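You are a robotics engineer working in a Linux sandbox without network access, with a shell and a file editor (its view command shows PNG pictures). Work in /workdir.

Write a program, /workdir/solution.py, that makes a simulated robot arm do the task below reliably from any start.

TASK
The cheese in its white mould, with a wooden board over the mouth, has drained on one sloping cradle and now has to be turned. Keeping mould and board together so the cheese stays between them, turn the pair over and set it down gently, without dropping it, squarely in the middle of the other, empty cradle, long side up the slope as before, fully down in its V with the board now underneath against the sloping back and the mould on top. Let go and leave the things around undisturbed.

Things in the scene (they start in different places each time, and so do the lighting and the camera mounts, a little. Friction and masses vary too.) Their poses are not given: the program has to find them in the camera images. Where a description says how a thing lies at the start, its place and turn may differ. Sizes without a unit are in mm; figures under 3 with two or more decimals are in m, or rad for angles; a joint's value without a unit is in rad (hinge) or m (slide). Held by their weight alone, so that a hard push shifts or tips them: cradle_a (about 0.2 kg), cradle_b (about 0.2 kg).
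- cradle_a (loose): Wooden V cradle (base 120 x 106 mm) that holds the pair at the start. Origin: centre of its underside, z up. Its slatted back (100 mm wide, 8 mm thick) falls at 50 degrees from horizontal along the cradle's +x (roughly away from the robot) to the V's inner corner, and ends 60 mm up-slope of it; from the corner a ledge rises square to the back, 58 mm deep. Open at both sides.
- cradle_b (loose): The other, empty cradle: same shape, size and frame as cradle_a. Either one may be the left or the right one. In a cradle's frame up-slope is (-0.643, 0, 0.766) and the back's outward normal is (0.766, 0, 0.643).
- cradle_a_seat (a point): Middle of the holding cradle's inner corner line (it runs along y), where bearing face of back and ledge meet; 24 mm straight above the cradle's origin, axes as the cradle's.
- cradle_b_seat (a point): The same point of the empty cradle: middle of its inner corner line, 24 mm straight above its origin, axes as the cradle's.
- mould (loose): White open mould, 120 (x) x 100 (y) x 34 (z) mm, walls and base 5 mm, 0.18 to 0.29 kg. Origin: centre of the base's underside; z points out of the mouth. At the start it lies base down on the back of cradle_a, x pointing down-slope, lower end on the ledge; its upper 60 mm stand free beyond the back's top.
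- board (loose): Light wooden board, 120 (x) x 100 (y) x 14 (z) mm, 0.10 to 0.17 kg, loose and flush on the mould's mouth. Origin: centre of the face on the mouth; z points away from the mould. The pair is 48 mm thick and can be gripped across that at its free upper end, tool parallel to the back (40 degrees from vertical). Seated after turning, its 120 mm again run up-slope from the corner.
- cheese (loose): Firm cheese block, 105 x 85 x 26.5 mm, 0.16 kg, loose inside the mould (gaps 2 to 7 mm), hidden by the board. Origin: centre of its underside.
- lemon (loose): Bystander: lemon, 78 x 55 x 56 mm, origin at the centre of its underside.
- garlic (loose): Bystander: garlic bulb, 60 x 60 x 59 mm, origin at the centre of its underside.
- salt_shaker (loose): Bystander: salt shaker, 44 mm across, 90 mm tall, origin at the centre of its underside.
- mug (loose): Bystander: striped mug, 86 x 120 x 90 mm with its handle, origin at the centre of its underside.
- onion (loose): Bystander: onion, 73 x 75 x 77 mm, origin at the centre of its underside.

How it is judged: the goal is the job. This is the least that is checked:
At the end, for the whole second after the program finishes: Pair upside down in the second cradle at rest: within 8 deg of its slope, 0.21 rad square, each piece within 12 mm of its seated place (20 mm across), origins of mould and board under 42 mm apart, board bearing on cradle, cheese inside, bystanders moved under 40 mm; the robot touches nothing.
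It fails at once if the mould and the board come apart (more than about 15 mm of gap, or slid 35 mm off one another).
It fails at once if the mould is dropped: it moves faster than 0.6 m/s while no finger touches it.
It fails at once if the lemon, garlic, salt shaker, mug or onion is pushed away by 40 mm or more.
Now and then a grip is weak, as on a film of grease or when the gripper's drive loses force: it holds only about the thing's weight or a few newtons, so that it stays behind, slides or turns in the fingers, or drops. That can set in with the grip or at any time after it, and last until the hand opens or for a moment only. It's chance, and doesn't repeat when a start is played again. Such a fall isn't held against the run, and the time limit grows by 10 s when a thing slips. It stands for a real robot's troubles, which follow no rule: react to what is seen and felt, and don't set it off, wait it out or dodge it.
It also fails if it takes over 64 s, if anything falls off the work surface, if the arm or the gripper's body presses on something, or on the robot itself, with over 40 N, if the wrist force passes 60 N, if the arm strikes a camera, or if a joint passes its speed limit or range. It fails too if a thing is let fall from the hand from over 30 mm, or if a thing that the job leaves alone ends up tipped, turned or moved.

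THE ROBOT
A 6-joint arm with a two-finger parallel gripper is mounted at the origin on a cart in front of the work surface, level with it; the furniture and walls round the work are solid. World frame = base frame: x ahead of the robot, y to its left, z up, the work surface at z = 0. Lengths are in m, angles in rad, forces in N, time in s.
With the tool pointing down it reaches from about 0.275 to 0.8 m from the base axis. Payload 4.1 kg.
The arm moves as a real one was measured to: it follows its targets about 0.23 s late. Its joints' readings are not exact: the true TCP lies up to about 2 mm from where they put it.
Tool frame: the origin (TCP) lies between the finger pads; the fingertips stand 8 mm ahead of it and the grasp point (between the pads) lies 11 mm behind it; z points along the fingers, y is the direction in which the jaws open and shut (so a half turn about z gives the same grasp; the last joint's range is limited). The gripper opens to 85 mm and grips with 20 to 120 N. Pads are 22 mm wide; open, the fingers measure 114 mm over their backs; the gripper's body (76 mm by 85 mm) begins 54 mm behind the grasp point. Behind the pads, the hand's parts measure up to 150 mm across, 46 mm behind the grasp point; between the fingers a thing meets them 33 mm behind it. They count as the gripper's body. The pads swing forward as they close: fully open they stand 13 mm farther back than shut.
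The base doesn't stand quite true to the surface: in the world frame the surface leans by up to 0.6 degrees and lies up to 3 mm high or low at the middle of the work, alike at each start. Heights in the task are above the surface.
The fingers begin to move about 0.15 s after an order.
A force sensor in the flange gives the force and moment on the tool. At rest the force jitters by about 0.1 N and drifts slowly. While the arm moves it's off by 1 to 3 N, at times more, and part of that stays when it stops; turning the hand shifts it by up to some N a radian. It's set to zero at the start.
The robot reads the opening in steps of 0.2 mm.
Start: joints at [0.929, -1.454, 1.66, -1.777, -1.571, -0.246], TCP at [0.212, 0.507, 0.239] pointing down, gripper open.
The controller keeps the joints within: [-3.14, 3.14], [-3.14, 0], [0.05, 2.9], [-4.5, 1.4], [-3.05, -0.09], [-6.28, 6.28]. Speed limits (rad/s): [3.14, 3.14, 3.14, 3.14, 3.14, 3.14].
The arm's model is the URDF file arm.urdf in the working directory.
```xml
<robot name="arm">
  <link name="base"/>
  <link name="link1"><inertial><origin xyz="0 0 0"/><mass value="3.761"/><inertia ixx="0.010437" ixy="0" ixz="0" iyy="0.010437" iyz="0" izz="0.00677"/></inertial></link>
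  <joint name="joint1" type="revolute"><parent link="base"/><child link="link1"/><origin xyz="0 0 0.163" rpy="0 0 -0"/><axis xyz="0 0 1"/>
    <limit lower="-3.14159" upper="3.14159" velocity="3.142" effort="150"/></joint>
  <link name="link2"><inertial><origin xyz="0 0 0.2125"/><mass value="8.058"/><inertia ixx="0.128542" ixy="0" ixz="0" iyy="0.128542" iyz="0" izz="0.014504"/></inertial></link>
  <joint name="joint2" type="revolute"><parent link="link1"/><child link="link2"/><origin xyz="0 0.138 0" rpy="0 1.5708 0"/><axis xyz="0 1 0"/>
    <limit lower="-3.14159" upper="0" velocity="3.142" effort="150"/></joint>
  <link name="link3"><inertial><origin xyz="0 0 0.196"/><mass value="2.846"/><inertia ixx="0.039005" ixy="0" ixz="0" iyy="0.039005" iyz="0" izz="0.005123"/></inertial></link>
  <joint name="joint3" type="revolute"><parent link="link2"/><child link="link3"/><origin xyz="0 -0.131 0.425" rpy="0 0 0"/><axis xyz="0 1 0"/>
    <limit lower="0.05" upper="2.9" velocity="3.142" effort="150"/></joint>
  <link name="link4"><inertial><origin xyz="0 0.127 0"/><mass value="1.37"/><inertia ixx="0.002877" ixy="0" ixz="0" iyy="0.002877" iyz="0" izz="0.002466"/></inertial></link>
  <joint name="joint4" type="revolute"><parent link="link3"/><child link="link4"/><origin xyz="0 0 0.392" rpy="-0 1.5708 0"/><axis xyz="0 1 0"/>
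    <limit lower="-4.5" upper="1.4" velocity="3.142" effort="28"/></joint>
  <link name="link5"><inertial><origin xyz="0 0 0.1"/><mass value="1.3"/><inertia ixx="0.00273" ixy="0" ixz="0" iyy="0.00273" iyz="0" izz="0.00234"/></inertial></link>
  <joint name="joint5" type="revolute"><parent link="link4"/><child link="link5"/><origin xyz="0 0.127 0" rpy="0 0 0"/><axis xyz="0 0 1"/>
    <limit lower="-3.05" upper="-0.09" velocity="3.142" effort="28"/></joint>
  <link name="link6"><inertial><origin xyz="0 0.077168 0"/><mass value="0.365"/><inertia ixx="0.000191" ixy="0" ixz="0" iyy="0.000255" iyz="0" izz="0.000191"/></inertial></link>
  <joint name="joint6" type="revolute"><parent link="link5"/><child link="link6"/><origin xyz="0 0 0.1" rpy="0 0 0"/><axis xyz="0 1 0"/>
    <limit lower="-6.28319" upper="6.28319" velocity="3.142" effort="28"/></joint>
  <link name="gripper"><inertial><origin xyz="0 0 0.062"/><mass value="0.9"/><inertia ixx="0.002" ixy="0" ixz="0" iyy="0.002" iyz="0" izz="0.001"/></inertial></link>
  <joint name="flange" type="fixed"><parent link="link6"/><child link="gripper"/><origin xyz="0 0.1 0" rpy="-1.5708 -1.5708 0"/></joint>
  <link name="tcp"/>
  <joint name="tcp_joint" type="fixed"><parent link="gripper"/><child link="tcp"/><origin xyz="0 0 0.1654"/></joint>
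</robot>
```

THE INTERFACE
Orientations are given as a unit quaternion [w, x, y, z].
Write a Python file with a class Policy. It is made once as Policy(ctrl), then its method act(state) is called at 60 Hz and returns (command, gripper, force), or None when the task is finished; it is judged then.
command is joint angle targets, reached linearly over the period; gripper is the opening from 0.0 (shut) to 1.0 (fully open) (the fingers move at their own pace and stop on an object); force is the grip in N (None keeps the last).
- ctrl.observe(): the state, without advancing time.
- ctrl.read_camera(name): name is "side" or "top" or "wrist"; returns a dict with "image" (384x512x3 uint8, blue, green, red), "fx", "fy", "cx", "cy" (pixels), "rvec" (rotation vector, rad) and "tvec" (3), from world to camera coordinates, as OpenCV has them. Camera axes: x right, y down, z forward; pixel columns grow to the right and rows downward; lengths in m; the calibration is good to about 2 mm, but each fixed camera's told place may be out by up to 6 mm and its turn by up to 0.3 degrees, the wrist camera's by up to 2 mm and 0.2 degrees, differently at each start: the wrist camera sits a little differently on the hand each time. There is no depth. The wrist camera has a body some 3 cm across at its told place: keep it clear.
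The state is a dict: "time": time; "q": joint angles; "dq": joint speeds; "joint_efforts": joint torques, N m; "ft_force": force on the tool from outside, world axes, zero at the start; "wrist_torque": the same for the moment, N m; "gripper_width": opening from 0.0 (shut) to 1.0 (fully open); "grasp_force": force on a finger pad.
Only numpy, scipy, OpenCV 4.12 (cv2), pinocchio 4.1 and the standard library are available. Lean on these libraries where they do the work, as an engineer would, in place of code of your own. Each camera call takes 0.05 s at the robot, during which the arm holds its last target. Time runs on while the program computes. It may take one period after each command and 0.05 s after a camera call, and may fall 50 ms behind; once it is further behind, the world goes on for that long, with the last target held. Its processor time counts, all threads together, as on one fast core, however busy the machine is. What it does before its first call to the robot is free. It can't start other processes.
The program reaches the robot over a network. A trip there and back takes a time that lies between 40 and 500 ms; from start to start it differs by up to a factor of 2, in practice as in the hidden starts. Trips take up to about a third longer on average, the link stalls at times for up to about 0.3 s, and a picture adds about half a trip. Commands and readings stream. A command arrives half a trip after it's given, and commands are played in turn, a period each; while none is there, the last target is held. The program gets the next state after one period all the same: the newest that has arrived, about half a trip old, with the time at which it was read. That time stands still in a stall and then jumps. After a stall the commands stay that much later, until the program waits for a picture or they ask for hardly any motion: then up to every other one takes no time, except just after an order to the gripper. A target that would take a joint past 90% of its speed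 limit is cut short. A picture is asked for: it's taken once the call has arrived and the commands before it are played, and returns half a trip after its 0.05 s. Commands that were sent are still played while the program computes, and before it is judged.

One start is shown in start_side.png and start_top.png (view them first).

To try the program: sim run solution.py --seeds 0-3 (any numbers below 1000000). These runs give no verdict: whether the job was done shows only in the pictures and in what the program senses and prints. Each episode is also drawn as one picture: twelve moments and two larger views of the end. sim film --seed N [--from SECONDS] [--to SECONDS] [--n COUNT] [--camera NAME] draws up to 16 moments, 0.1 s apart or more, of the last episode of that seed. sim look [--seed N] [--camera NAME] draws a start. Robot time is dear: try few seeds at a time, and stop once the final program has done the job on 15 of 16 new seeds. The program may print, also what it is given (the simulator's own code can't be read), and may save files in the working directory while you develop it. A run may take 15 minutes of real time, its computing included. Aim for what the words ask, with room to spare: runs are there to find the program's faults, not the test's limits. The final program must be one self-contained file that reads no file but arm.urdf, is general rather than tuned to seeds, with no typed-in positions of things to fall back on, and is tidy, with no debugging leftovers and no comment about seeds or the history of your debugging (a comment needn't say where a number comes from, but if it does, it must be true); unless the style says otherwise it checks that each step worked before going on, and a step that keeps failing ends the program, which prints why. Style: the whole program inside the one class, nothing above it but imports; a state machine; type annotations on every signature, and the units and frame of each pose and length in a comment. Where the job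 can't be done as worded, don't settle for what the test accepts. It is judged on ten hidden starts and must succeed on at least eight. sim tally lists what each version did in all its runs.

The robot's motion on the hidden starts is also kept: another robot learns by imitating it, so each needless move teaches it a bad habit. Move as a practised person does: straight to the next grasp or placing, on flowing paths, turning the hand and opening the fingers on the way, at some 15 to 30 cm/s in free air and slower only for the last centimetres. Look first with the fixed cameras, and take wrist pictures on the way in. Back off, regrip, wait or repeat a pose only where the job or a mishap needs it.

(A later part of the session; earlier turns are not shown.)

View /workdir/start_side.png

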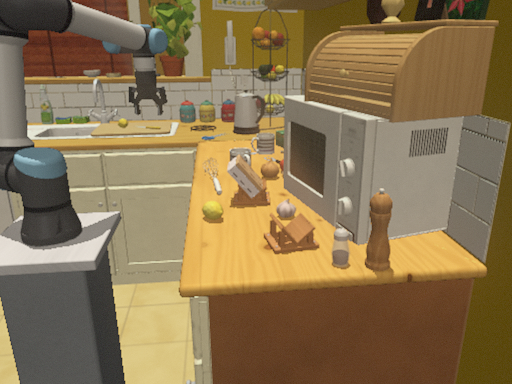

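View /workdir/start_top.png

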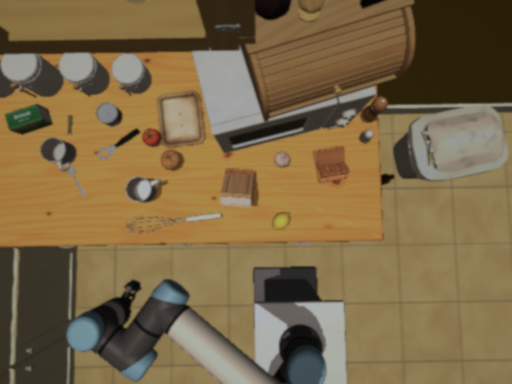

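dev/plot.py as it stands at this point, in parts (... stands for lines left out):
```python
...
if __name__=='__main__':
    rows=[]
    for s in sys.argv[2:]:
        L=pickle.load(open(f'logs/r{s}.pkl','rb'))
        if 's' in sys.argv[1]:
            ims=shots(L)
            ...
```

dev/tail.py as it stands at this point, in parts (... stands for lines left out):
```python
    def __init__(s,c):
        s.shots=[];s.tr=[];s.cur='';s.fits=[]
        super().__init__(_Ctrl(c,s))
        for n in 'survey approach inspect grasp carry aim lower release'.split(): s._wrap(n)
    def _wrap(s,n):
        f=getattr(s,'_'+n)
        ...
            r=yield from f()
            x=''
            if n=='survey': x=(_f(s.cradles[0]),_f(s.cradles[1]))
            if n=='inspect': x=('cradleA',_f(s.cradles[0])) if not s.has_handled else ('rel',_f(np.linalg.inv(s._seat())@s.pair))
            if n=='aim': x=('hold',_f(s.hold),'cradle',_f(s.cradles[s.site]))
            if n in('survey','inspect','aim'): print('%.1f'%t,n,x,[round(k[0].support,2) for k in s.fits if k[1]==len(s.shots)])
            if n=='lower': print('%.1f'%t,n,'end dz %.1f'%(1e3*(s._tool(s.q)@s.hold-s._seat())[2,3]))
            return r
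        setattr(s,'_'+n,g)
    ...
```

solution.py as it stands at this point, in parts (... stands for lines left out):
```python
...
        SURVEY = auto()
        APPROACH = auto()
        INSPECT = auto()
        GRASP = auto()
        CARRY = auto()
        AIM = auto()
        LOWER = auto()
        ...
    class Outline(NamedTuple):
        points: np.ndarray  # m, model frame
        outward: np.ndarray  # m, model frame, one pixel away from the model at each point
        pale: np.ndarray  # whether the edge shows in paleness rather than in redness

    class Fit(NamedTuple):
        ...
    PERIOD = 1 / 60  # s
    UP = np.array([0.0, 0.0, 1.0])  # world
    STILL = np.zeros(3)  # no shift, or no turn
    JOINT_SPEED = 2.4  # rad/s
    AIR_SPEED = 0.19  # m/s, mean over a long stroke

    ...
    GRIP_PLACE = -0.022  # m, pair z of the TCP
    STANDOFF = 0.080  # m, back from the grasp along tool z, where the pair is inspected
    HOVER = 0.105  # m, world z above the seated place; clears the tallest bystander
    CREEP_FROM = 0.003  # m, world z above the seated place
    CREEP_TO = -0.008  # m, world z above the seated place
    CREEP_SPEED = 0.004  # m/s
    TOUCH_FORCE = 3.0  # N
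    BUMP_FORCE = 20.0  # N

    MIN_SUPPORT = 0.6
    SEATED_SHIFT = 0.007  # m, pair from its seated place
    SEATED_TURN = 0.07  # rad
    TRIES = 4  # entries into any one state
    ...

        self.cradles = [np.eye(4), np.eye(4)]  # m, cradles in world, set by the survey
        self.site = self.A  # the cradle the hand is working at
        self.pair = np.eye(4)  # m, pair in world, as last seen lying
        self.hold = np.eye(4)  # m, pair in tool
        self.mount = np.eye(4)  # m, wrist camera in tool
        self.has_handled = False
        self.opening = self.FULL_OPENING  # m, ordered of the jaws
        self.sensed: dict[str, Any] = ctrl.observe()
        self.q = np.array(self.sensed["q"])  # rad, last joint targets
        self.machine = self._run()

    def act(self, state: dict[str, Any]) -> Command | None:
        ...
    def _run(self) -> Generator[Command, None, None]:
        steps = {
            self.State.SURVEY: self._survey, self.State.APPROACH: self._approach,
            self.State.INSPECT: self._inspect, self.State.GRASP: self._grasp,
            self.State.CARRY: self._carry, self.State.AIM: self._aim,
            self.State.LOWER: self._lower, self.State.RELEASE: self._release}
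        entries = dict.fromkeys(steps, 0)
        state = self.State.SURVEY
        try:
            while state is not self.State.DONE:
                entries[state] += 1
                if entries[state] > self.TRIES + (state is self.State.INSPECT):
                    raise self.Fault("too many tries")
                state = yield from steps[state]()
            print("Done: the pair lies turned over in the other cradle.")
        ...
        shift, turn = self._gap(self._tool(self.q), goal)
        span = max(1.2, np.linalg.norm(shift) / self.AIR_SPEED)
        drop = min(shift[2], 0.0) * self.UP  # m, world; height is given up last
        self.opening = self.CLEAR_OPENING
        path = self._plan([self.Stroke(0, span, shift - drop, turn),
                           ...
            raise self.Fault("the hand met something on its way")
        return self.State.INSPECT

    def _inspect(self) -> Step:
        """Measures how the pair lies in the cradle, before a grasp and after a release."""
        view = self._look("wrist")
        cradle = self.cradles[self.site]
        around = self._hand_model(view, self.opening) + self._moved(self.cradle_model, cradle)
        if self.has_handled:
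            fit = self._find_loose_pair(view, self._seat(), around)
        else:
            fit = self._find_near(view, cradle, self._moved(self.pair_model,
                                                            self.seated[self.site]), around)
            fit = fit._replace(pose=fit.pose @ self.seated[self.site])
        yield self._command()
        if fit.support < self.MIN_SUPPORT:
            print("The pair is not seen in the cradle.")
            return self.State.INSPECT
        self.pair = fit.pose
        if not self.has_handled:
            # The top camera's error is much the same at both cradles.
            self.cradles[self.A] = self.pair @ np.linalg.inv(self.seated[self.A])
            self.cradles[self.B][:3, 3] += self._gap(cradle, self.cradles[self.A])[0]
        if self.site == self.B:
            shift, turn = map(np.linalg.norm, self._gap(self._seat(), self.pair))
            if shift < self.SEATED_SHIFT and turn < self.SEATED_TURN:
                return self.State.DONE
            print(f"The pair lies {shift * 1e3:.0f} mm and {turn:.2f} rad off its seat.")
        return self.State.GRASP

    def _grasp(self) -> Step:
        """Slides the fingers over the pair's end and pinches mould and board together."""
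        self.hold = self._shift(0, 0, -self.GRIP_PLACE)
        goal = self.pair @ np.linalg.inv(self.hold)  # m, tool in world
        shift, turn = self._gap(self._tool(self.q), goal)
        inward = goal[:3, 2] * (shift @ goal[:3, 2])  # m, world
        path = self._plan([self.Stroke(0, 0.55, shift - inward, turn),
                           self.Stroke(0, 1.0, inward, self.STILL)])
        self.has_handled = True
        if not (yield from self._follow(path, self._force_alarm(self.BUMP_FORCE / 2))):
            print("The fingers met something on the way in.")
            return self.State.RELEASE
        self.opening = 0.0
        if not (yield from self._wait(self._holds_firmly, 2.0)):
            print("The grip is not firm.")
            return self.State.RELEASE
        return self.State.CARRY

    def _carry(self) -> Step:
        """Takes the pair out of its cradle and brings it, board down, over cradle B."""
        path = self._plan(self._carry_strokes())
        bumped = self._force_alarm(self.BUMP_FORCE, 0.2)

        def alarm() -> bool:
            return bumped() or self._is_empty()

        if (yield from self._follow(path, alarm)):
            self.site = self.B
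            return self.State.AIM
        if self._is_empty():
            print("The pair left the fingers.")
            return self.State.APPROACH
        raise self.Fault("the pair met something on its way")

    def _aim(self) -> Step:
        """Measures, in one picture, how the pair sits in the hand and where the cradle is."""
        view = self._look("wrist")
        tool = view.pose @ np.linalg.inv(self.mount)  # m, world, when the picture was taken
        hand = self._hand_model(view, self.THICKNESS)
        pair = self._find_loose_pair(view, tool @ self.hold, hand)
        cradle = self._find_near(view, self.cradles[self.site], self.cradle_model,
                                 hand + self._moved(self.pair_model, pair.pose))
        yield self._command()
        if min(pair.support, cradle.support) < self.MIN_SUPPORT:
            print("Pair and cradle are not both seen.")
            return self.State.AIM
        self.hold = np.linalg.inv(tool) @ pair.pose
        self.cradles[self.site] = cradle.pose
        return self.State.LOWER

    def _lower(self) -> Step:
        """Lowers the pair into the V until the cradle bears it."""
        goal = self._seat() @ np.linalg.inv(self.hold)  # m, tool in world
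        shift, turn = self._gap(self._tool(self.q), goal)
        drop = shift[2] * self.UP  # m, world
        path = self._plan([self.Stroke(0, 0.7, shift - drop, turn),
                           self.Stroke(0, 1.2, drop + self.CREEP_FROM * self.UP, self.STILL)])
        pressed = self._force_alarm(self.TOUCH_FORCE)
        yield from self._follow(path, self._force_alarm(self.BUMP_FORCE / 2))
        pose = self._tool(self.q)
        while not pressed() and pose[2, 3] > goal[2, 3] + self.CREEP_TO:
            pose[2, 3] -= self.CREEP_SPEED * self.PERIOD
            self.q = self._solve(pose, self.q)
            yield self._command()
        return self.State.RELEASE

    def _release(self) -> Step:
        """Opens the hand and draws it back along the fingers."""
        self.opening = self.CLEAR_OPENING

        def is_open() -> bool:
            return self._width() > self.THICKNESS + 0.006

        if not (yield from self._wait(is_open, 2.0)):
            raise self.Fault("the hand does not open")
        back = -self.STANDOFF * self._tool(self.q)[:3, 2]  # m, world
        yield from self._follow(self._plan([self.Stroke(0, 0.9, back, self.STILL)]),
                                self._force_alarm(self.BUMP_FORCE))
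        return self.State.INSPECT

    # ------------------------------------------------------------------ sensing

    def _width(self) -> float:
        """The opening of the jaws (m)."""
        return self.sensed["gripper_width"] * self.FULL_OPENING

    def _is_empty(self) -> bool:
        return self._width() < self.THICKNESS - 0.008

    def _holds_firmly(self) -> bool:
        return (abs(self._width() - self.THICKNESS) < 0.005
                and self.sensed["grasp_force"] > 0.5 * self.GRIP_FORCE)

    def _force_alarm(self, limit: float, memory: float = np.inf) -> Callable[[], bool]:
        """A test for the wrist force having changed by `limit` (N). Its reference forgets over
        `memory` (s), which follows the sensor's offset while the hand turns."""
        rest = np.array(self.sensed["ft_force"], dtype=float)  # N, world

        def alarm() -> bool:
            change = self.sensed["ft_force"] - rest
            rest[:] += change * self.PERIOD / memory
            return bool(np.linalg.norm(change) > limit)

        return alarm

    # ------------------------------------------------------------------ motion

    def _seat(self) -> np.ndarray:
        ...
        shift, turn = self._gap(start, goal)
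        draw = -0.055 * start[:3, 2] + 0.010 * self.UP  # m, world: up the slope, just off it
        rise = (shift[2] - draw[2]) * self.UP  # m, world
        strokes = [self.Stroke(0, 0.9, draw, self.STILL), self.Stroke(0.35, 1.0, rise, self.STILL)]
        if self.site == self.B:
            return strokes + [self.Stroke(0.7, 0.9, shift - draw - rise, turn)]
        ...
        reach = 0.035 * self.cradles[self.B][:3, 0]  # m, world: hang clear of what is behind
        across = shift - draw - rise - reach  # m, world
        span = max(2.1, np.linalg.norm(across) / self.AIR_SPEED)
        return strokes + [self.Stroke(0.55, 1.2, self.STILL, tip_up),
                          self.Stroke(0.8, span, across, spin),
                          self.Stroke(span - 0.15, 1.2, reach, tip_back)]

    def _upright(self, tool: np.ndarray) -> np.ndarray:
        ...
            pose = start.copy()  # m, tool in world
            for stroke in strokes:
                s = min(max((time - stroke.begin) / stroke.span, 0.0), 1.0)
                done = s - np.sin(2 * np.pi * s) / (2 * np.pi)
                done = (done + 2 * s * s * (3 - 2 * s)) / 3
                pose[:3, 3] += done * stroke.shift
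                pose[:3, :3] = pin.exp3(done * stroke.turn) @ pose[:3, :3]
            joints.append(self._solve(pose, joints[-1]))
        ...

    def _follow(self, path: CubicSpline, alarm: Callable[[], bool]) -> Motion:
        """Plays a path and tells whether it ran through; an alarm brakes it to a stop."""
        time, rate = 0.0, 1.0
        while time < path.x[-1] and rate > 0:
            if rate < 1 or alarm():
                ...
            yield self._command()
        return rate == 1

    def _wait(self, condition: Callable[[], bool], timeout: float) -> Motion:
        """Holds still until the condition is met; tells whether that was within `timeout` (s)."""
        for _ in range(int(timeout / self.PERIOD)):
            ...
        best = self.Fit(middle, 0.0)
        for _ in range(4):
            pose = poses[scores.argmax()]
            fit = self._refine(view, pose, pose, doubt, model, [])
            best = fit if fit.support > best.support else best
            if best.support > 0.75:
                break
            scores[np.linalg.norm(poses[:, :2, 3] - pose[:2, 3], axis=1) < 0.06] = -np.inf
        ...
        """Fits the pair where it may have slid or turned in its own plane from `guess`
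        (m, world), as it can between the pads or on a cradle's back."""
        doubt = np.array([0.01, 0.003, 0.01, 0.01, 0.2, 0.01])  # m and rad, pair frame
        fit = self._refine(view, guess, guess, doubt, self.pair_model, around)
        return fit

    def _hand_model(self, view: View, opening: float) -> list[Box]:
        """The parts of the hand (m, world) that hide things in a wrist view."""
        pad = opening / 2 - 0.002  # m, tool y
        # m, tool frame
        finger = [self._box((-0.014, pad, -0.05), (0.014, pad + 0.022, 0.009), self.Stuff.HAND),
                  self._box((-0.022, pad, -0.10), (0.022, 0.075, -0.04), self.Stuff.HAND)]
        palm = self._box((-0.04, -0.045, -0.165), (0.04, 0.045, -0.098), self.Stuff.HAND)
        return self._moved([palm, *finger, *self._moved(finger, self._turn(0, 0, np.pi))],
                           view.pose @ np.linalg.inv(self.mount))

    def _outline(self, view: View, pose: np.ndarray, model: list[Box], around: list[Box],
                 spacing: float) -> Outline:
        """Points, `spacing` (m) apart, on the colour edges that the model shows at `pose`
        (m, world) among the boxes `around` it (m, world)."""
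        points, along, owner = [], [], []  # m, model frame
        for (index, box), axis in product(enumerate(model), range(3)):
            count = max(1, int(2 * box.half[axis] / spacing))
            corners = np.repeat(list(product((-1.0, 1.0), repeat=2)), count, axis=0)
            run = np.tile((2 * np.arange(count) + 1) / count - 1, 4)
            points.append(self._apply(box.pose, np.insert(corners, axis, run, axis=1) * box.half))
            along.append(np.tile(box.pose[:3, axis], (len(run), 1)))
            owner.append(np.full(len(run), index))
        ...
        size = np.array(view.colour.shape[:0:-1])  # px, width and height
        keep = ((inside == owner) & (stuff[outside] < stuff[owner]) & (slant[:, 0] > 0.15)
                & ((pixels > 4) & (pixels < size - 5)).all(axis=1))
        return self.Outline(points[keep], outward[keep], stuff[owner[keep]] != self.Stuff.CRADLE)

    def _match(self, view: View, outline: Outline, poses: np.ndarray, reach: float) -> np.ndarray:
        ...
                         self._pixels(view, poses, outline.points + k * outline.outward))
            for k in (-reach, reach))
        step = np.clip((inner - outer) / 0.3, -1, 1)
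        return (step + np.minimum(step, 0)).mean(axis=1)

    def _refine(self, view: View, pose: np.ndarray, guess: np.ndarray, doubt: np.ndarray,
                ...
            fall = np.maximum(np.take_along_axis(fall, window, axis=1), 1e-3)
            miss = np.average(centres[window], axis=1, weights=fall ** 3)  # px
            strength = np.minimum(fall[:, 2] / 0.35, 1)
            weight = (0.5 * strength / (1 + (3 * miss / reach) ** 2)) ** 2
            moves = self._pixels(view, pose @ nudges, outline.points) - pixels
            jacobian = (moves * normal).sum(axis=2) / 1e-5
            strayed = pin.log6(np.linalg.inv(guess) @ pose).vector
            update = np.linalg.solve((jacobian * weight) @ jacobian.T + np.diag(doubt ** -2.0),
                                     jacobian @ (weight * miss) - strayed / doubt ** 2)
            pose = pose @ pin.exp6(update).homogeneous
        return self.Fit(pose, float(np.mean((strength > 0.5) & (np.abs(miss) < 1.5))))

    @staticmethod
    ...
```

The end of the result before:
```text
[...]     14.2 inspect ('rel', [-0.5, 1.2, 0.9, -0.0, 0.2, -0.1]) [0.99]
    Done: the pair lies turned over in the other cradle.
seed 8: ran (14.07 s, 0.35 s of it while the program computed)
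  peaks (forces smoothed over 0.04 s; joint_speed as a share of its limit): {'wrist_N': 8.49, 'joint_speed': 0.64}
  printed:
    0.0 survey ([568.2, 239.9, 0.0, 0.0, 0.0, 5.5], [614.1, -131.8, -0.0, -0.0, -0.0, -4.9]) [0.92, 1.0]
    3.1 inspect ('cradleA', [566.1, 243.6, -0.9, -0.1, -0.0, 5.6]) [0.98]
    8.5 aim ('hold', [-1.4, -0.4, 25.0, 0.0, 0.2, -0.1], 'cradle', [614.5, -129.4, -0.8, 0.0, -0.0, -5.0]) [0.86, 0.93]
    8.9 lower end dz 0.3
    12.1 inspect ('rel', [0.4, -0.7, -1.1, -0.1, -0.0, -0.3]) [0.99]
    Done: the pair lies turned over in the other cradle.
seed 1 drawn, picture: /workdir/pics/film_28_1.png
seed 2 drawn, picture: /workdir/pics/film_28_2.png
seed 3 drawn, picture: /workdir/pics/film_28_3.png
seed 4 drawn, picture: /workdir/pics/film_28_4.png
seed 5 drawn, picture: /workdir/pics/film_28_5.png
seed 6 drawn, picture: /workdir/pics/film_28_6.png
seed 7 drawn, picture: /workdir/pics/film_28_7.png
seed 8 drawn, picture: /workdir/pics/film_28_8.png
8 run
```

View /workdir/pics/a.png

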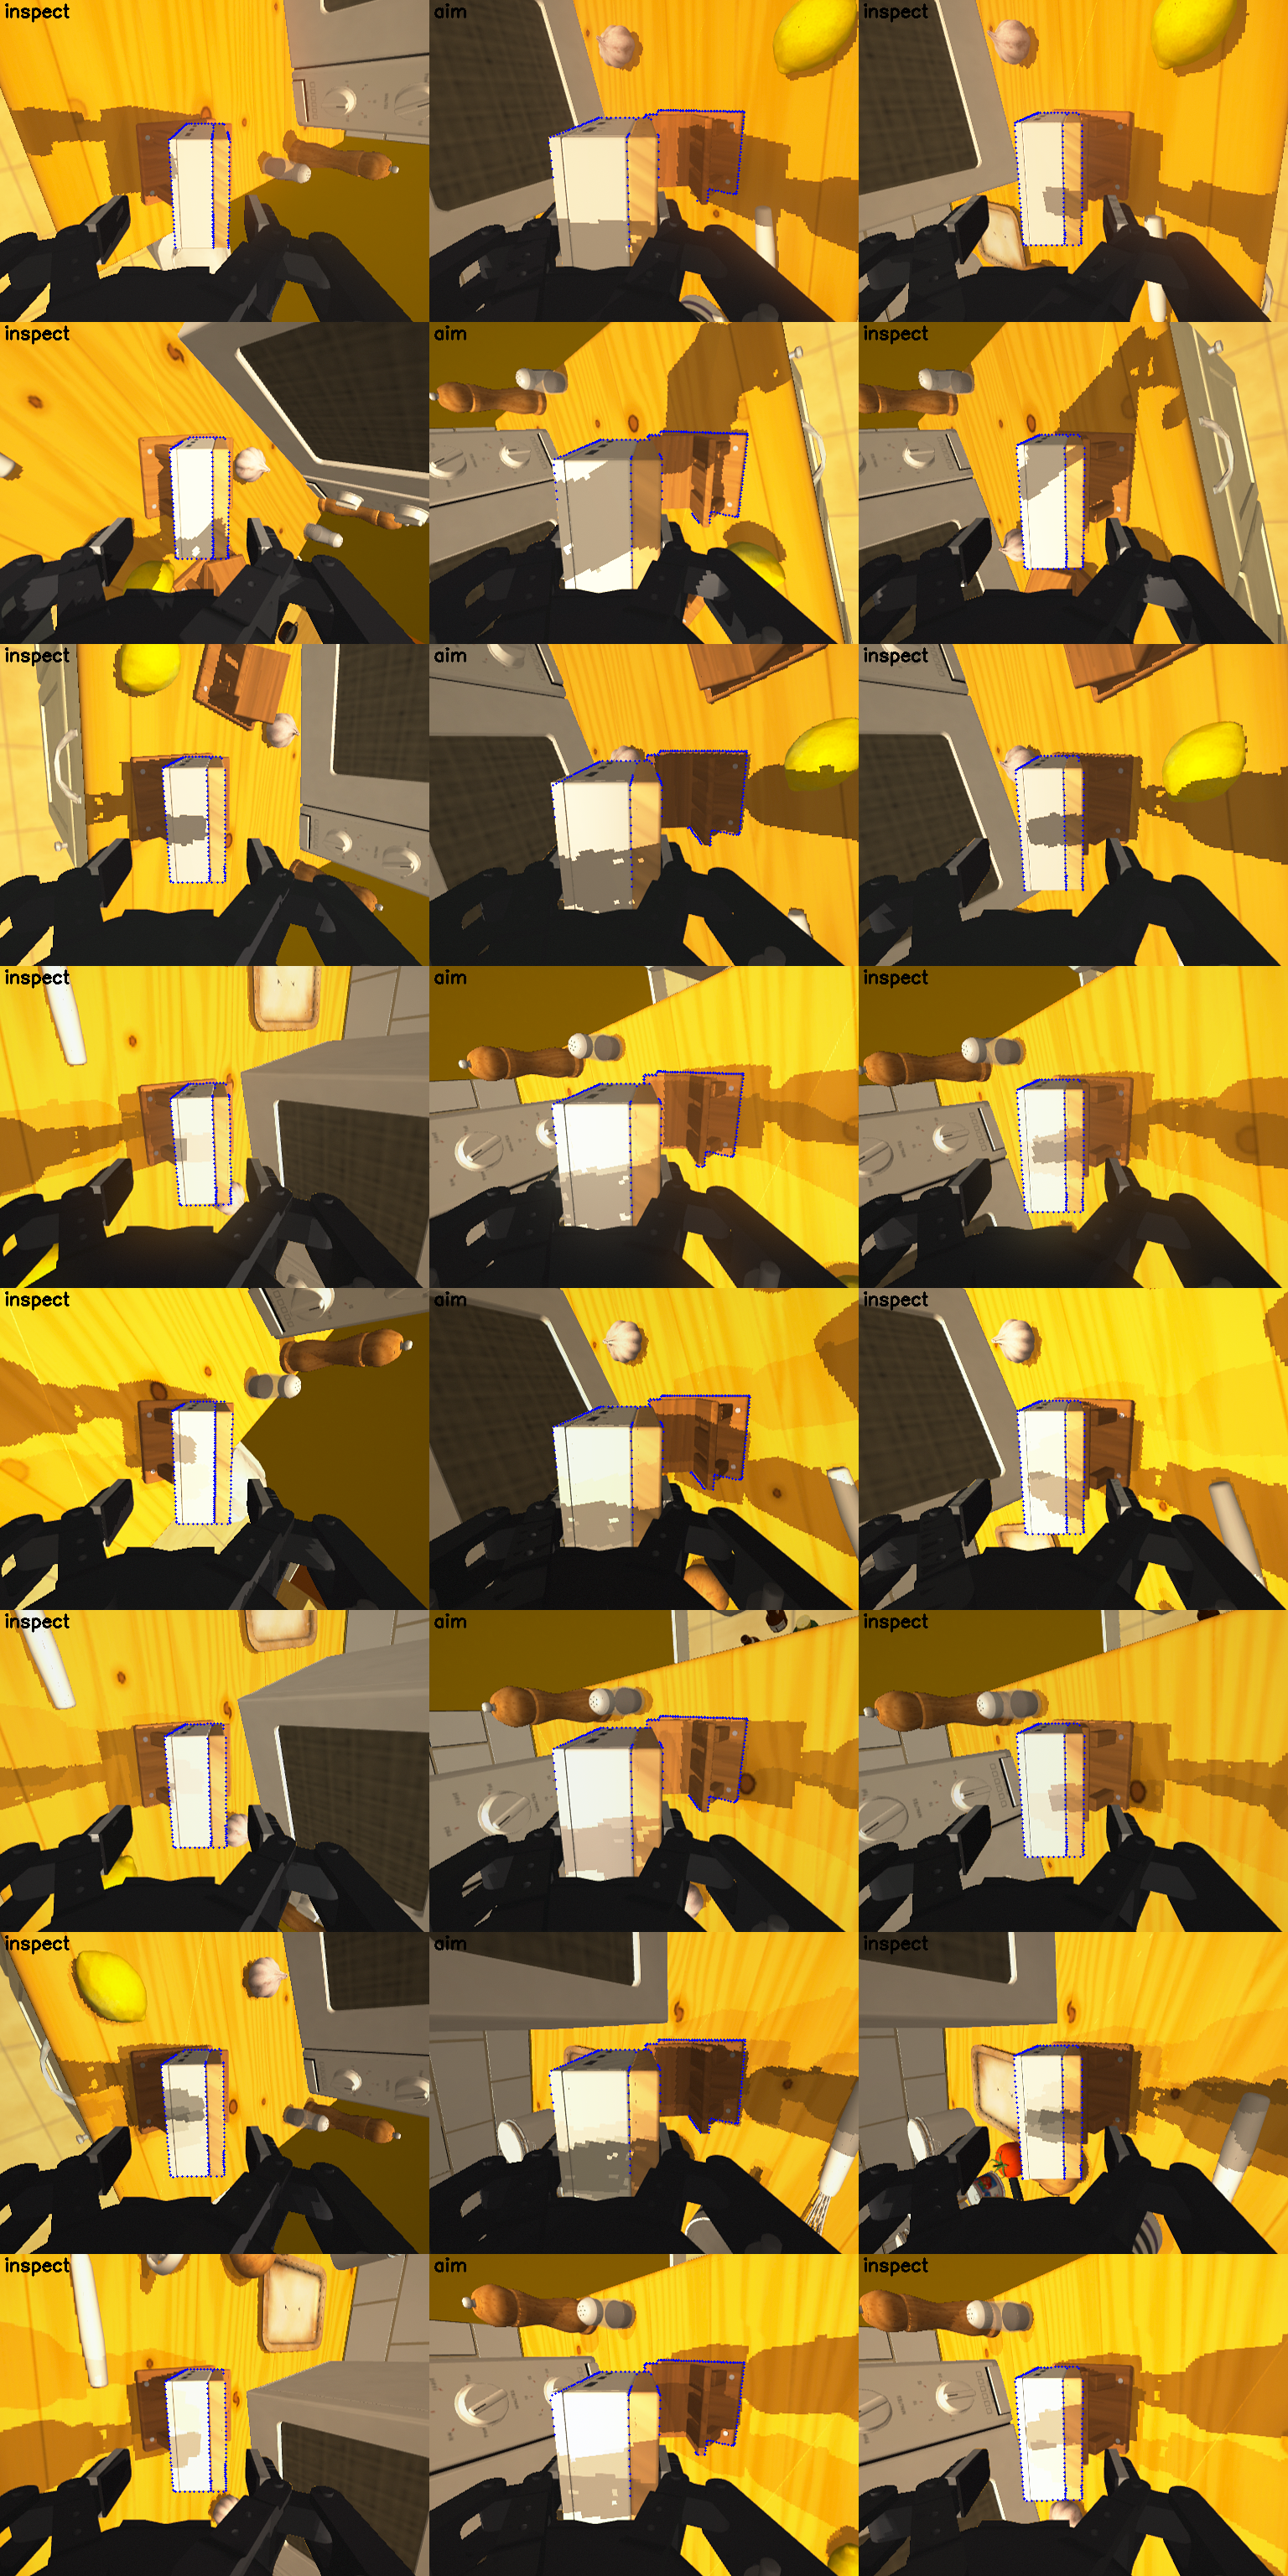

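```bash
cd /workdir; python - <<'E'
s=open('solution.py').read()
def rep(a,b):
    global s
    assert s.count(a)==1,(a,s.count(a)); s=s.replace(a,b)
def block(a,b,new):
    global s
    i=s.index(a); j=s.index(b,i); s=s[:i]+new+s[j:]
rep("        GRASP = auto()\n","        REACH = auto()\n        PINCH = auto()\n")
rep("""            self.State.INSPECT: self._inspect, self.State.GRASP: self._grasp,
            self.State.CARRY: self._carry, self.State.AIM: self._aim,
            self.State.LOWER: self._lower, self.State.RELEASE: self._release}""",
"""            self.State.INSPECT: self._inspect, self.State.REACH: self._reach,
            self.State.PINCH: self._pinch, self.State.CARRY: self._carry,
            self.State.AIM: self._aim, self.State.LOWER: self._lower,
            self.State.RELEASE: self._release}""")
rep("self.TRIES + (state is self.State.INSPECT):\n                    raise self.Fault(\"too many tries\")","self.TRIES:\n                    raise self.Fault(\"the step keeps failing\")")
rep("TRIES = 4 ","TRIES = 5 ")
rep("""    MIN_SUPPORT = 0.6
""","""    MIN_SUPPORT = 0.6  # below this a fit is rejected
    SURE_SUPPORT = 0.8  # from this on no other fit is looked for
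""")
rep("best.support > 0.75","best.support >= self.SURE_SUPPORT")
rep("CREEP_FROM = 0.003","CREEP_FROM = 0.0025")
rep("CREEP_SPEED = 0.004","CREEP_SPEED = 0.005")
rep("""    BUMP_FORCE = 20.0  # N
""","""    JOLT_FORCE = 6.0  # N
    BUMP_FORCE = 20.0  # N
    PUT_BACK_TIME = 1.4  # s into the carry, until which the way back is the shorter one
""")
rep("        self.pair = np.eye(4)  # m, pair in world, as last seen lying\n","        self.pair: np.ndarray | None = None  # m, pair in world, as last seen lying\n")
rep("        self.has_handled = False\n        self.opening","        self.opening")
rep("""        pale: np.ndarray  # whether""","""        length: np.ndarray  # px of outline that each point stands for
        pale: np.ndarray  # whether""")
rep("""        return self.Outline(points[keep], outward[keep], stuff[owner[keep]] != self.Stuff.CRADLE)""",
"""        length = (spacing * view.lens[0, 0] * slant / distance)[:, 0]  # px
        return self.Outline(points[keep], outward[keep], length[keep],
                            stuff[owner[keep]] != self.Stuff.CRADLE)""")
rep("return (step + np.minimum(step, 0)).mean(axis=1)","return np.average(step + np.minimum(step, 0), axis=1, weights=outline.length)")
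rep("""            weight = (0.5 * strength / (1 + (3 * miss / reach) ** 2)) ** 2
""","""            weight = outline.length / 12 * (strength / (1 + (3 * miss / reach) ** 2)) ** 2
""")
rep("""        return self.Fit(pose, float(np.mean((strength > 0.5) & (np.abs(miss) < 1.5))))""",
"""        on_edge = (strength > 0.5) & (np.abs(miss) < 1.5)
        return self.Fit(pose, float(np.average(on_edge, weights=outline.length)))""")
block("    def _inspect(","    # ------------------------------------------------------------------ sensing",'''    def _inspect(self) -> Step:
        """Measures how the pair lies in the cradle, before a grasp and after a release."""
        view = self._look("wrist")
        cradle, seated = self.cradles[self.site], self.seated[self.site]
        around = self._hand_model(view, self.opening) + self._moved(self.cradle_model, cradle)
        fit = self._find_near(view, cradle, self._moved(self.pair_model, seated), around)
        fit = fit._replace(pose=fit.pose @ seated)
        if fit.support < self.SURE_SUPPORT:
            fit = self._best([fit, self._find_loose_pair(view, self._seat(), around)])
        yield self._command()
        if fit.support < self.MIN_SUPPORT:
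            print("The pair is not seen in the cradle.")
            return self.State.INSPECT
        if self.pair is None:
            # The top camera's error is much the same at both cradles.
            self.cradles[self.A] = fit.pose @ np.linalg.inv(seated)
            self.cradles[self.B][:3, 3] += self._gap(cradle, self.cradles[self.A])[0]
        self.pair = fit.pose
        if self.site == self.B:
            shift, turn = map(np.linalg.norm, self._gap(self._seat(), self.pair))
            if shift < self.SEATED_SHIFT and turn < self.SEATED_TURN:
                return self.State.DONE
            print(f"The pair lies {shift * 1e3:.0f} mm and {turn:.2f} rad off its seat.")
        return self.State.REACH

    def _reach(self) -> Step:
        """Slides the open fingers over the pair's free end."""
        self.hold = self._shift(0, 0, -self.GRIP_PLACE)
        goal = self.pair @ np.linalg.inv(self.hold)  # m, tool in world
        shift, turn = self._gap(self._tool(self.q), goal)
        inward = goal[:3, 2] * (shift @ goal[:3, 2])  # m, world
        delay = 1.5 * np.linalg.norm(turn)  # s, for lining up first
        path = self._plan([self.Stroke(0, 0.55 + delay, shift - inward, turn),
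                           self.Stroke(delay, 1.0, inward, self.STILL)])
        if not (yield from self._follow(path, self._force_alarm(self.BUMP_FORCE / 2))):
            print("The fingers met something on the way in.")
            return self.State.RELEASE
        return self.State.PINCH

    def _pinch(self) -> Step:
        """Clamps mould and board together."""
        self.opening = 0.0
        closed = yield from self._wait(self._is_closed, 1.5)
        if closed and (yield from self._wait(self._holds_firmly, 0.5)):
            return self.State.CARRY
        if not closed or self._is_empty():
            print("The fingers did not close on the pair.")
            return self.State.RELEASE
        print("The grip is weak: taking it again.")
        yield from self._open()
        return self.State.PINCH

    def _carry(self) -> Step:
        """Takes the pair out of its cradle and brings it, board down, over cradle B."""
        path = self._plan(self._carry_strokes())
        bumped = self._force_alarm(self.BUMP_FORCE, 0.2)

        def alarm() -> bool:
            weak = self.clock < self.PUT_BACK_TIME and not self._holds_firmly()
            return bumped() or weak or self._is_empty()

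        if (yield from self._follow(path, alarm)):
            self.site = self.B
            return self.State.AIM
        early = self.clock < self.PUT_BACK_TIME + self.BRAKE_TIME
        if self._is_empty() or early:
            print("The grip failed on the way.")
            if self.clock > 0.75 * path.x[-1]:
                self.site = self.B
            return self.State.AIM
        raise self.Fault("the pair met something on its way")

    def _aim(self) -> Step:
        """Measures, in one picture, how the pair sits in the hand and where the cradle is."""
        if not self._is_empty():
            view = self._look("wrist")
            yield self._command()
        if self._is_empty():
            print("The pair is no longer in the hand.")
            return self.State.APPROACH
        tool = view.pose @ np.linalg.inv(self.mount)  # m, world, when the picture was taken
        hand = self._hand_model(view, self.THICKNESS)
        pair = self._find_loose_pair(view, tool @ self.hold, hand)
        if pair.support < self.MIN_SUPPORT:
            print("The pair is not made out in the hand.")
            return self.State.AIM
        self.hold = np.linalg.inv(tool) @ pair.pose
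        # The pair hides cradle A, and cradle B once it is low; the earlier measure then stands.
        if self.site == self.B and (pair.pose - self._seat())[2, 3] > self.HOVER / 2:
            cradle = self._find_near(view, self.cradles[self.B], self.cradle_model,
                                     hand + self._moved(self.pair_model, pair.pose))
            if cradle.support >= self.MIN_SUPPORT:
                self.cradles[self.B] = cradle.pose
        return self.State.LOWER

    def _lower(self) -> Step:
        """Lowers the pair into the V until the cradle bears its weight."""
        goal = self._seat() @ np.linalg.inv(self.hold)  # m, tool in world
        shift, turn = self._gap(self._tool(self.q), goal)
        drop = shift[2] * self.UP  # m, world
        delay = max(1.5 * np.linalg.norm(turn), 8 * np.linalg.norm(shift - drop))  # s, lining up
        path = self._plan([self.Stroke(0, 0.6 + delay, shift - drop, turn),
                           self.Stroke(delay, 1.2, drop + self.CREEP_FROM * self.UP, self.STILL)])
        carrying = self.sensed["ft_force"][2]  # N, world z
        was_firm = self._holds_firmly()
        jolted = self._force_alarm(self.JOLT_FORCE, 0.3)

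        def alarm() -> bool:
            return jolted() or self._is_empty() or (was_firm and not self._holds_firmly())

        if not (yield from self._follow(path, alarm)):
            print("The pair may have shifted in the hand.")
            return self.State.AIM
        pose = self._tool(self.q)  # m, tool in world
        while self.sensed["ft_force"][2] - carrying < self.TOUCH_FORCE:
            if pose[2, 3] < goal[2, 3] + self.CREEP_TO:
                print("The cradle was not felt, though the pair is down at its seat.")
                break
            pose[2, 3] -= self.CREEP_SPEED * self.PERIOD
            self.q = self._solve(pose, self.q)
            yield self._command()
        return self.State.RELEASE

    def _release(self) -> Step:
        """Opens the hand and draws it back along the fingers."""
        yield from self._open()
        back = -self.STANDOFF * self._tool(self.q)[:3, 2]  # m, world
        path = self._plan([self.Stroke(0, 0.9, back, self.STILL)])
        if not (yield from self._follow(path, self._force_alarm(1.5 * self.BUMP_FORCE))):
            raise self.Fault("the hand caught on something")
        return self.State.INSPECT

''')
rep('''    def _is_empty(self)''','''    def _is_open(self) -> bool:
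        return self._width() > self.THICKNESS + 0.008

    def _is_closed(self) -> bool:
        return self._width() < self.THICKNESS + 0.004

    def _is_empty(self)''')
rep('''        return (abs(self._width() - self.THICKNESS) < 0.005
                and self.sensed["grasp_force"] > 0.5 * self.GRIP_FORCE)''','''        return (self._is_closed() and not self._is_empty()
                and self.sensed["grasp_force"] > 0.4 * self.GRIP_FORCE)''')
block("        time, rate = 0.0, 1.0","    def _wait(",'''        self.clock, rate = 0.0, 1.0
        while self.clock < path.x[-1] and rate > 0:
            if rate < 1 or alarm():
                rate -= self.PERIOD / self.BRAKE_TIME
            self.clock = min(self.clock + max(rate, 0.0) * self.PERIOD, path.x[-1])
            self.q = path(self.clock)
            yield self._command()
        return rate == 1

    def _open(self) -> Generator[Command, None, None]:
        self.opening = self.CLEAR_OPENING
        if not (yield from self._wait(self._is_open, 2.0)):
            raise self.Fault("the hand does not open")

''')
rep("    JOINT_SPEED =","    BRAKE_TIME = 0.15  # s\n    JOINT_SPEED =")
rep("        self.machine = ","        self.clock = 0.0  # s along the path last played\n        self.machine = ")
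rep("self.Stroke(0.35, 1.0, rise, self.STILL)]","self.Stroke(0.42, 1.0, rise, self.STILL)]")
rep("self.Stroke(0.55, 1.2, self.STILL, tip_up)","self.Stroke(0.6, 1.2, self.STILL, tip_up)")
rep("self.Stroke(0.8, span,","self.Stroke(0.85, span,")
rep("span - 0.15, 1.2","span - 0.1, 1.2")
rep("""                done = s - np.sin(2 * np.pi * s) / (2 * np.pi)
                done = (done + 2 * s * s * (3 - 2 * s)) / 3
""","""                # A smooth step, blended with a cycloid for a softer start and end.
                done = (2 * s * s * (3 - 2 * s) + s - np.sin(2 * np.pi * s) / (2 * np.pi)) / 3
""")
rep("""            fit = self._refine(view, pose, pose, doubt, model, [])
            best = fit if fit.support > best.support else best
""","""            best = self._best([best, self._refine(view, pose, pose, doubt, model, [])])
""")
rep("""        fit = self._refine(view, guess, guess, doubt, self.pair_model, around)
        return fit
""","""        fit = self._refine(view, guess, guess, doubt, self.pair_model, around)
        if fit.support >= self.SURE_SUPPORT:
            return fit
        # m, pair frame
        slides = np.array([self._shift(x, 0, z) for x, z in product(
            np.arange(-0.024, 0.025, 0.003), np.arange(-0.009, 0.007, 0.003))])
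        starts, scores = [], []
        for depth, angle in product((-0.018, 0, 0.018, 0.036), np.radians(np.arange(-30, 31, 5))):
            pivot = self._shift(0, 0, self.GRIP_PLACE - 0.011)  # m, the pads in the pair frame
            turned = self._turn(0, angle, 0) @ np.linalg.inv(pivot)
            pivot = guess @ self._shift(0, 0, depth) @ pivot
            outline = self._outline(view, pivot @ turned, self.pair_model, around, 0.006)
            score = self._match(view, outline, pivot @ slides @ turned, 5)
            starts.append(pivot @ slides[score.argmax()] @ turned)
            scores.append(score.max())
        return self._best([fit] + [
            self._refine(view, starts[index], starts[index], doubt, self.pair_model, around)
            for index in np.argsort(scores)[-6:]])

    @staticmethod
    def _best(fits: list[Fit]) -> Fit:
        return fits[int(np.argmax([fit.support for fit in fits]))]
""")
open('solution.py','w').write(s)
E
sed -i "s/inspect grasp carry/inspect reach pinch carry/; s/if not s.has_handled else/if s.site==0 and n=='x' else/; s/x=('hold'/x=(r.name,'hold'/; s/print('%.1f'%t,n,'end dz/print('%.1f'%t,n,r.name,'end dz/" dev/tail.py
cat > dev/t3.py <<'E'
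from plot import *
import time
def f(T): return np.r_[T[:3,3]*1000,np.degrees(pin.rpy.matrixToRpy(T[:3,:3]))].round(1)
rng=np.random.default_rng(0)
for s in range(9):
    L=pickle.load(open(f'logs/r{s}.pkl','rb')); c=C(); p=Policy(c); p.mount=L['mount']
    c.shot=[x[2] for x in L['shots'] if x[1]=='aim'][0]; v=p._look('w'); tool=v.pose@np.linalg.inv(p.mount); hand=p._hand_model(v,.048)
    r=p._find_loose_pair(v,tool@p._shift(0,0,.022),hand); print(s,f(np.linalg.inv(tool)@r.pose),round(r.support,2))
    o=[]
    for dx,dz,a in [(0,.004,0),(0,.008,0),(0,.015,0),(0,.03,0),(.004,.005,3),(-.005,.01,-6),(.01,.02,12),(0,0,-20)]:
        t=time.process_time(); g=r.pose@np.linalg.inv(p._shift(dx,0,dz-.033)@p._turn(0,np.radians(a),0)@p._shift(0,0,.033))
        k=p._find_loose_pair(v,g,hand); e=f(np.linalg.inv(r.pose)@k.pose); o.append('%.0f,%.0f,%.0f|%.2f|%.1fs'%(e[0],e[2],e[4],k.support,time.process_time()-t))
    print('   ',*o)
E
cd dev; OMP_NUM_THREADS=1 python t3.py; cd ..; python dev/plot.py t 1 4 7
```

View /workdir/pics/a.png

```text
0 [-1.4  1.2 23.9  0.1 -0.9 -0.3] 0.92
    0,-0,-0|0.92|0.0s 0,-0,-0|0.92|0.0s 0,-0,-0|0.92|0.0s -9,-8,-10|0.90|0.2s -10,-8,-9|0.82|0.2s -0,0,0|0.93|0.2s -13,-11,-12|0.83|0.0s -0,0,0|0.93|0.2s
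1 [-0.4 -0.8 24.5 -0.  -0.5 -0.2] 0.94
    0,-0,-0|0.95|0.0s 0,-0,-0|0.95|0.0s 0,-0,-0|0.95|0.0s -9,-6,-9|0.89|0.2s -9,-6,-9|0.88|0.2s 0,-0,-0|0.95|0.2s -9,-7,-9|0.88|0.2s 0,-0,-0|0.95|0.2s
2 [-0.6  0.4 25.4  0.1 -0.5 -0. ] 0.92
    -0,-0,-0|0.92|0.0s -0,0,-0|0.92|0.0s 0,-1,-0|0.93|0.0s -0,-0,-0|0.93|0.2s -0,0,-0|0.90|0.2s -0,-0,-0|0.92|0.2s -0,1,0|0.93|0.2s -0,-0,0|0.94|0.2s
3 [-0.6  0.6 23.6  0.1 -0.1 -0.3] 0.96
    -0,0,0|0.96|0.0s 0,-0,-0|0.96|0.0s 0,-0,-0|0.95|0.0s -9,-8,-10|0.93|0.2s -10,-8,-10|0.95|0.2s -0,0,0|0.89|0.2s -10,-9,-11|0.99|0.2s -0,0,0|0.89|0.2s
4 [-0.7  0.2 25.   0.1 -0.5 -0.3] 0.96
    0,-0,-0|0.96|0.0s 0,-0,-0|0.96|0.0s 0,-0,-0|0.98|0.2s 0,-0,-0|0.98|0.2s 0,-0,-0|0.97|0.2s 0,-0,-0|0.97|0.2s -9,-8,-10|0.99|0.2s -10,-7,-9|0.95|0.2s
5 [-1.1  0.9 23.4  0.1 -0.5 -0.2] 0.96
    0,-0,-0|0.96|0.0s 0,-0,-0|0.96|0.0s -9,-8,-10|0.93|0.2s -9,-8,-10|0.93|0.2s -9,-7,-10|0.92|0.2s -0,-0,-0|0.97|0.2s -9,-8,-10|0.91|0.2s 0,0,-0|0.95|0.2s
6 [-0.7  0.8 23.9  0.2 -0.4 -0.3] 0.96
    0,0,-0|0.96|0.0s 0,-0,-0|0.96|0.0s 0,-0,-0|0.96|0.0s 0,0,-0|1.00|0.2s 0,0,-0|0.97|0.2s 0,0,-0|0.97|0.2s -10,-8,-10|0.80|0.0s 0,0,-0|1.00|0.2s
7 [-0.8 -0.2 23.3  0.1 -0.5 -0.4] 0.98
    0,0,-0|0.97|0.0s 0,0,-0|0.97|0.0s -1,1,1|0.91|0.2s 0,0,-0|0.97|0.2s 0,0,-0|0.98|0.2s 0,0,-0|0.97|0.2s 0,0,-0|0.98|0.2s 0,-0,-0|1.00|0.2s
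8 [-1.2 -0.3 24.9  0.  -0.  -0.3] 0.94
    0,-0,-0|0.94|0.0s 0,-0,0|0.96|0.0s 0,-0,-0|0.93|0.0s -9,-8,-10|0.95|0.2s -9,-8,-10|0.96|0.2s -0,0,0|0.93|0.2s -9,-8,-10|0.96|0.0s -8,-8,-10|0.94|0.2s
```

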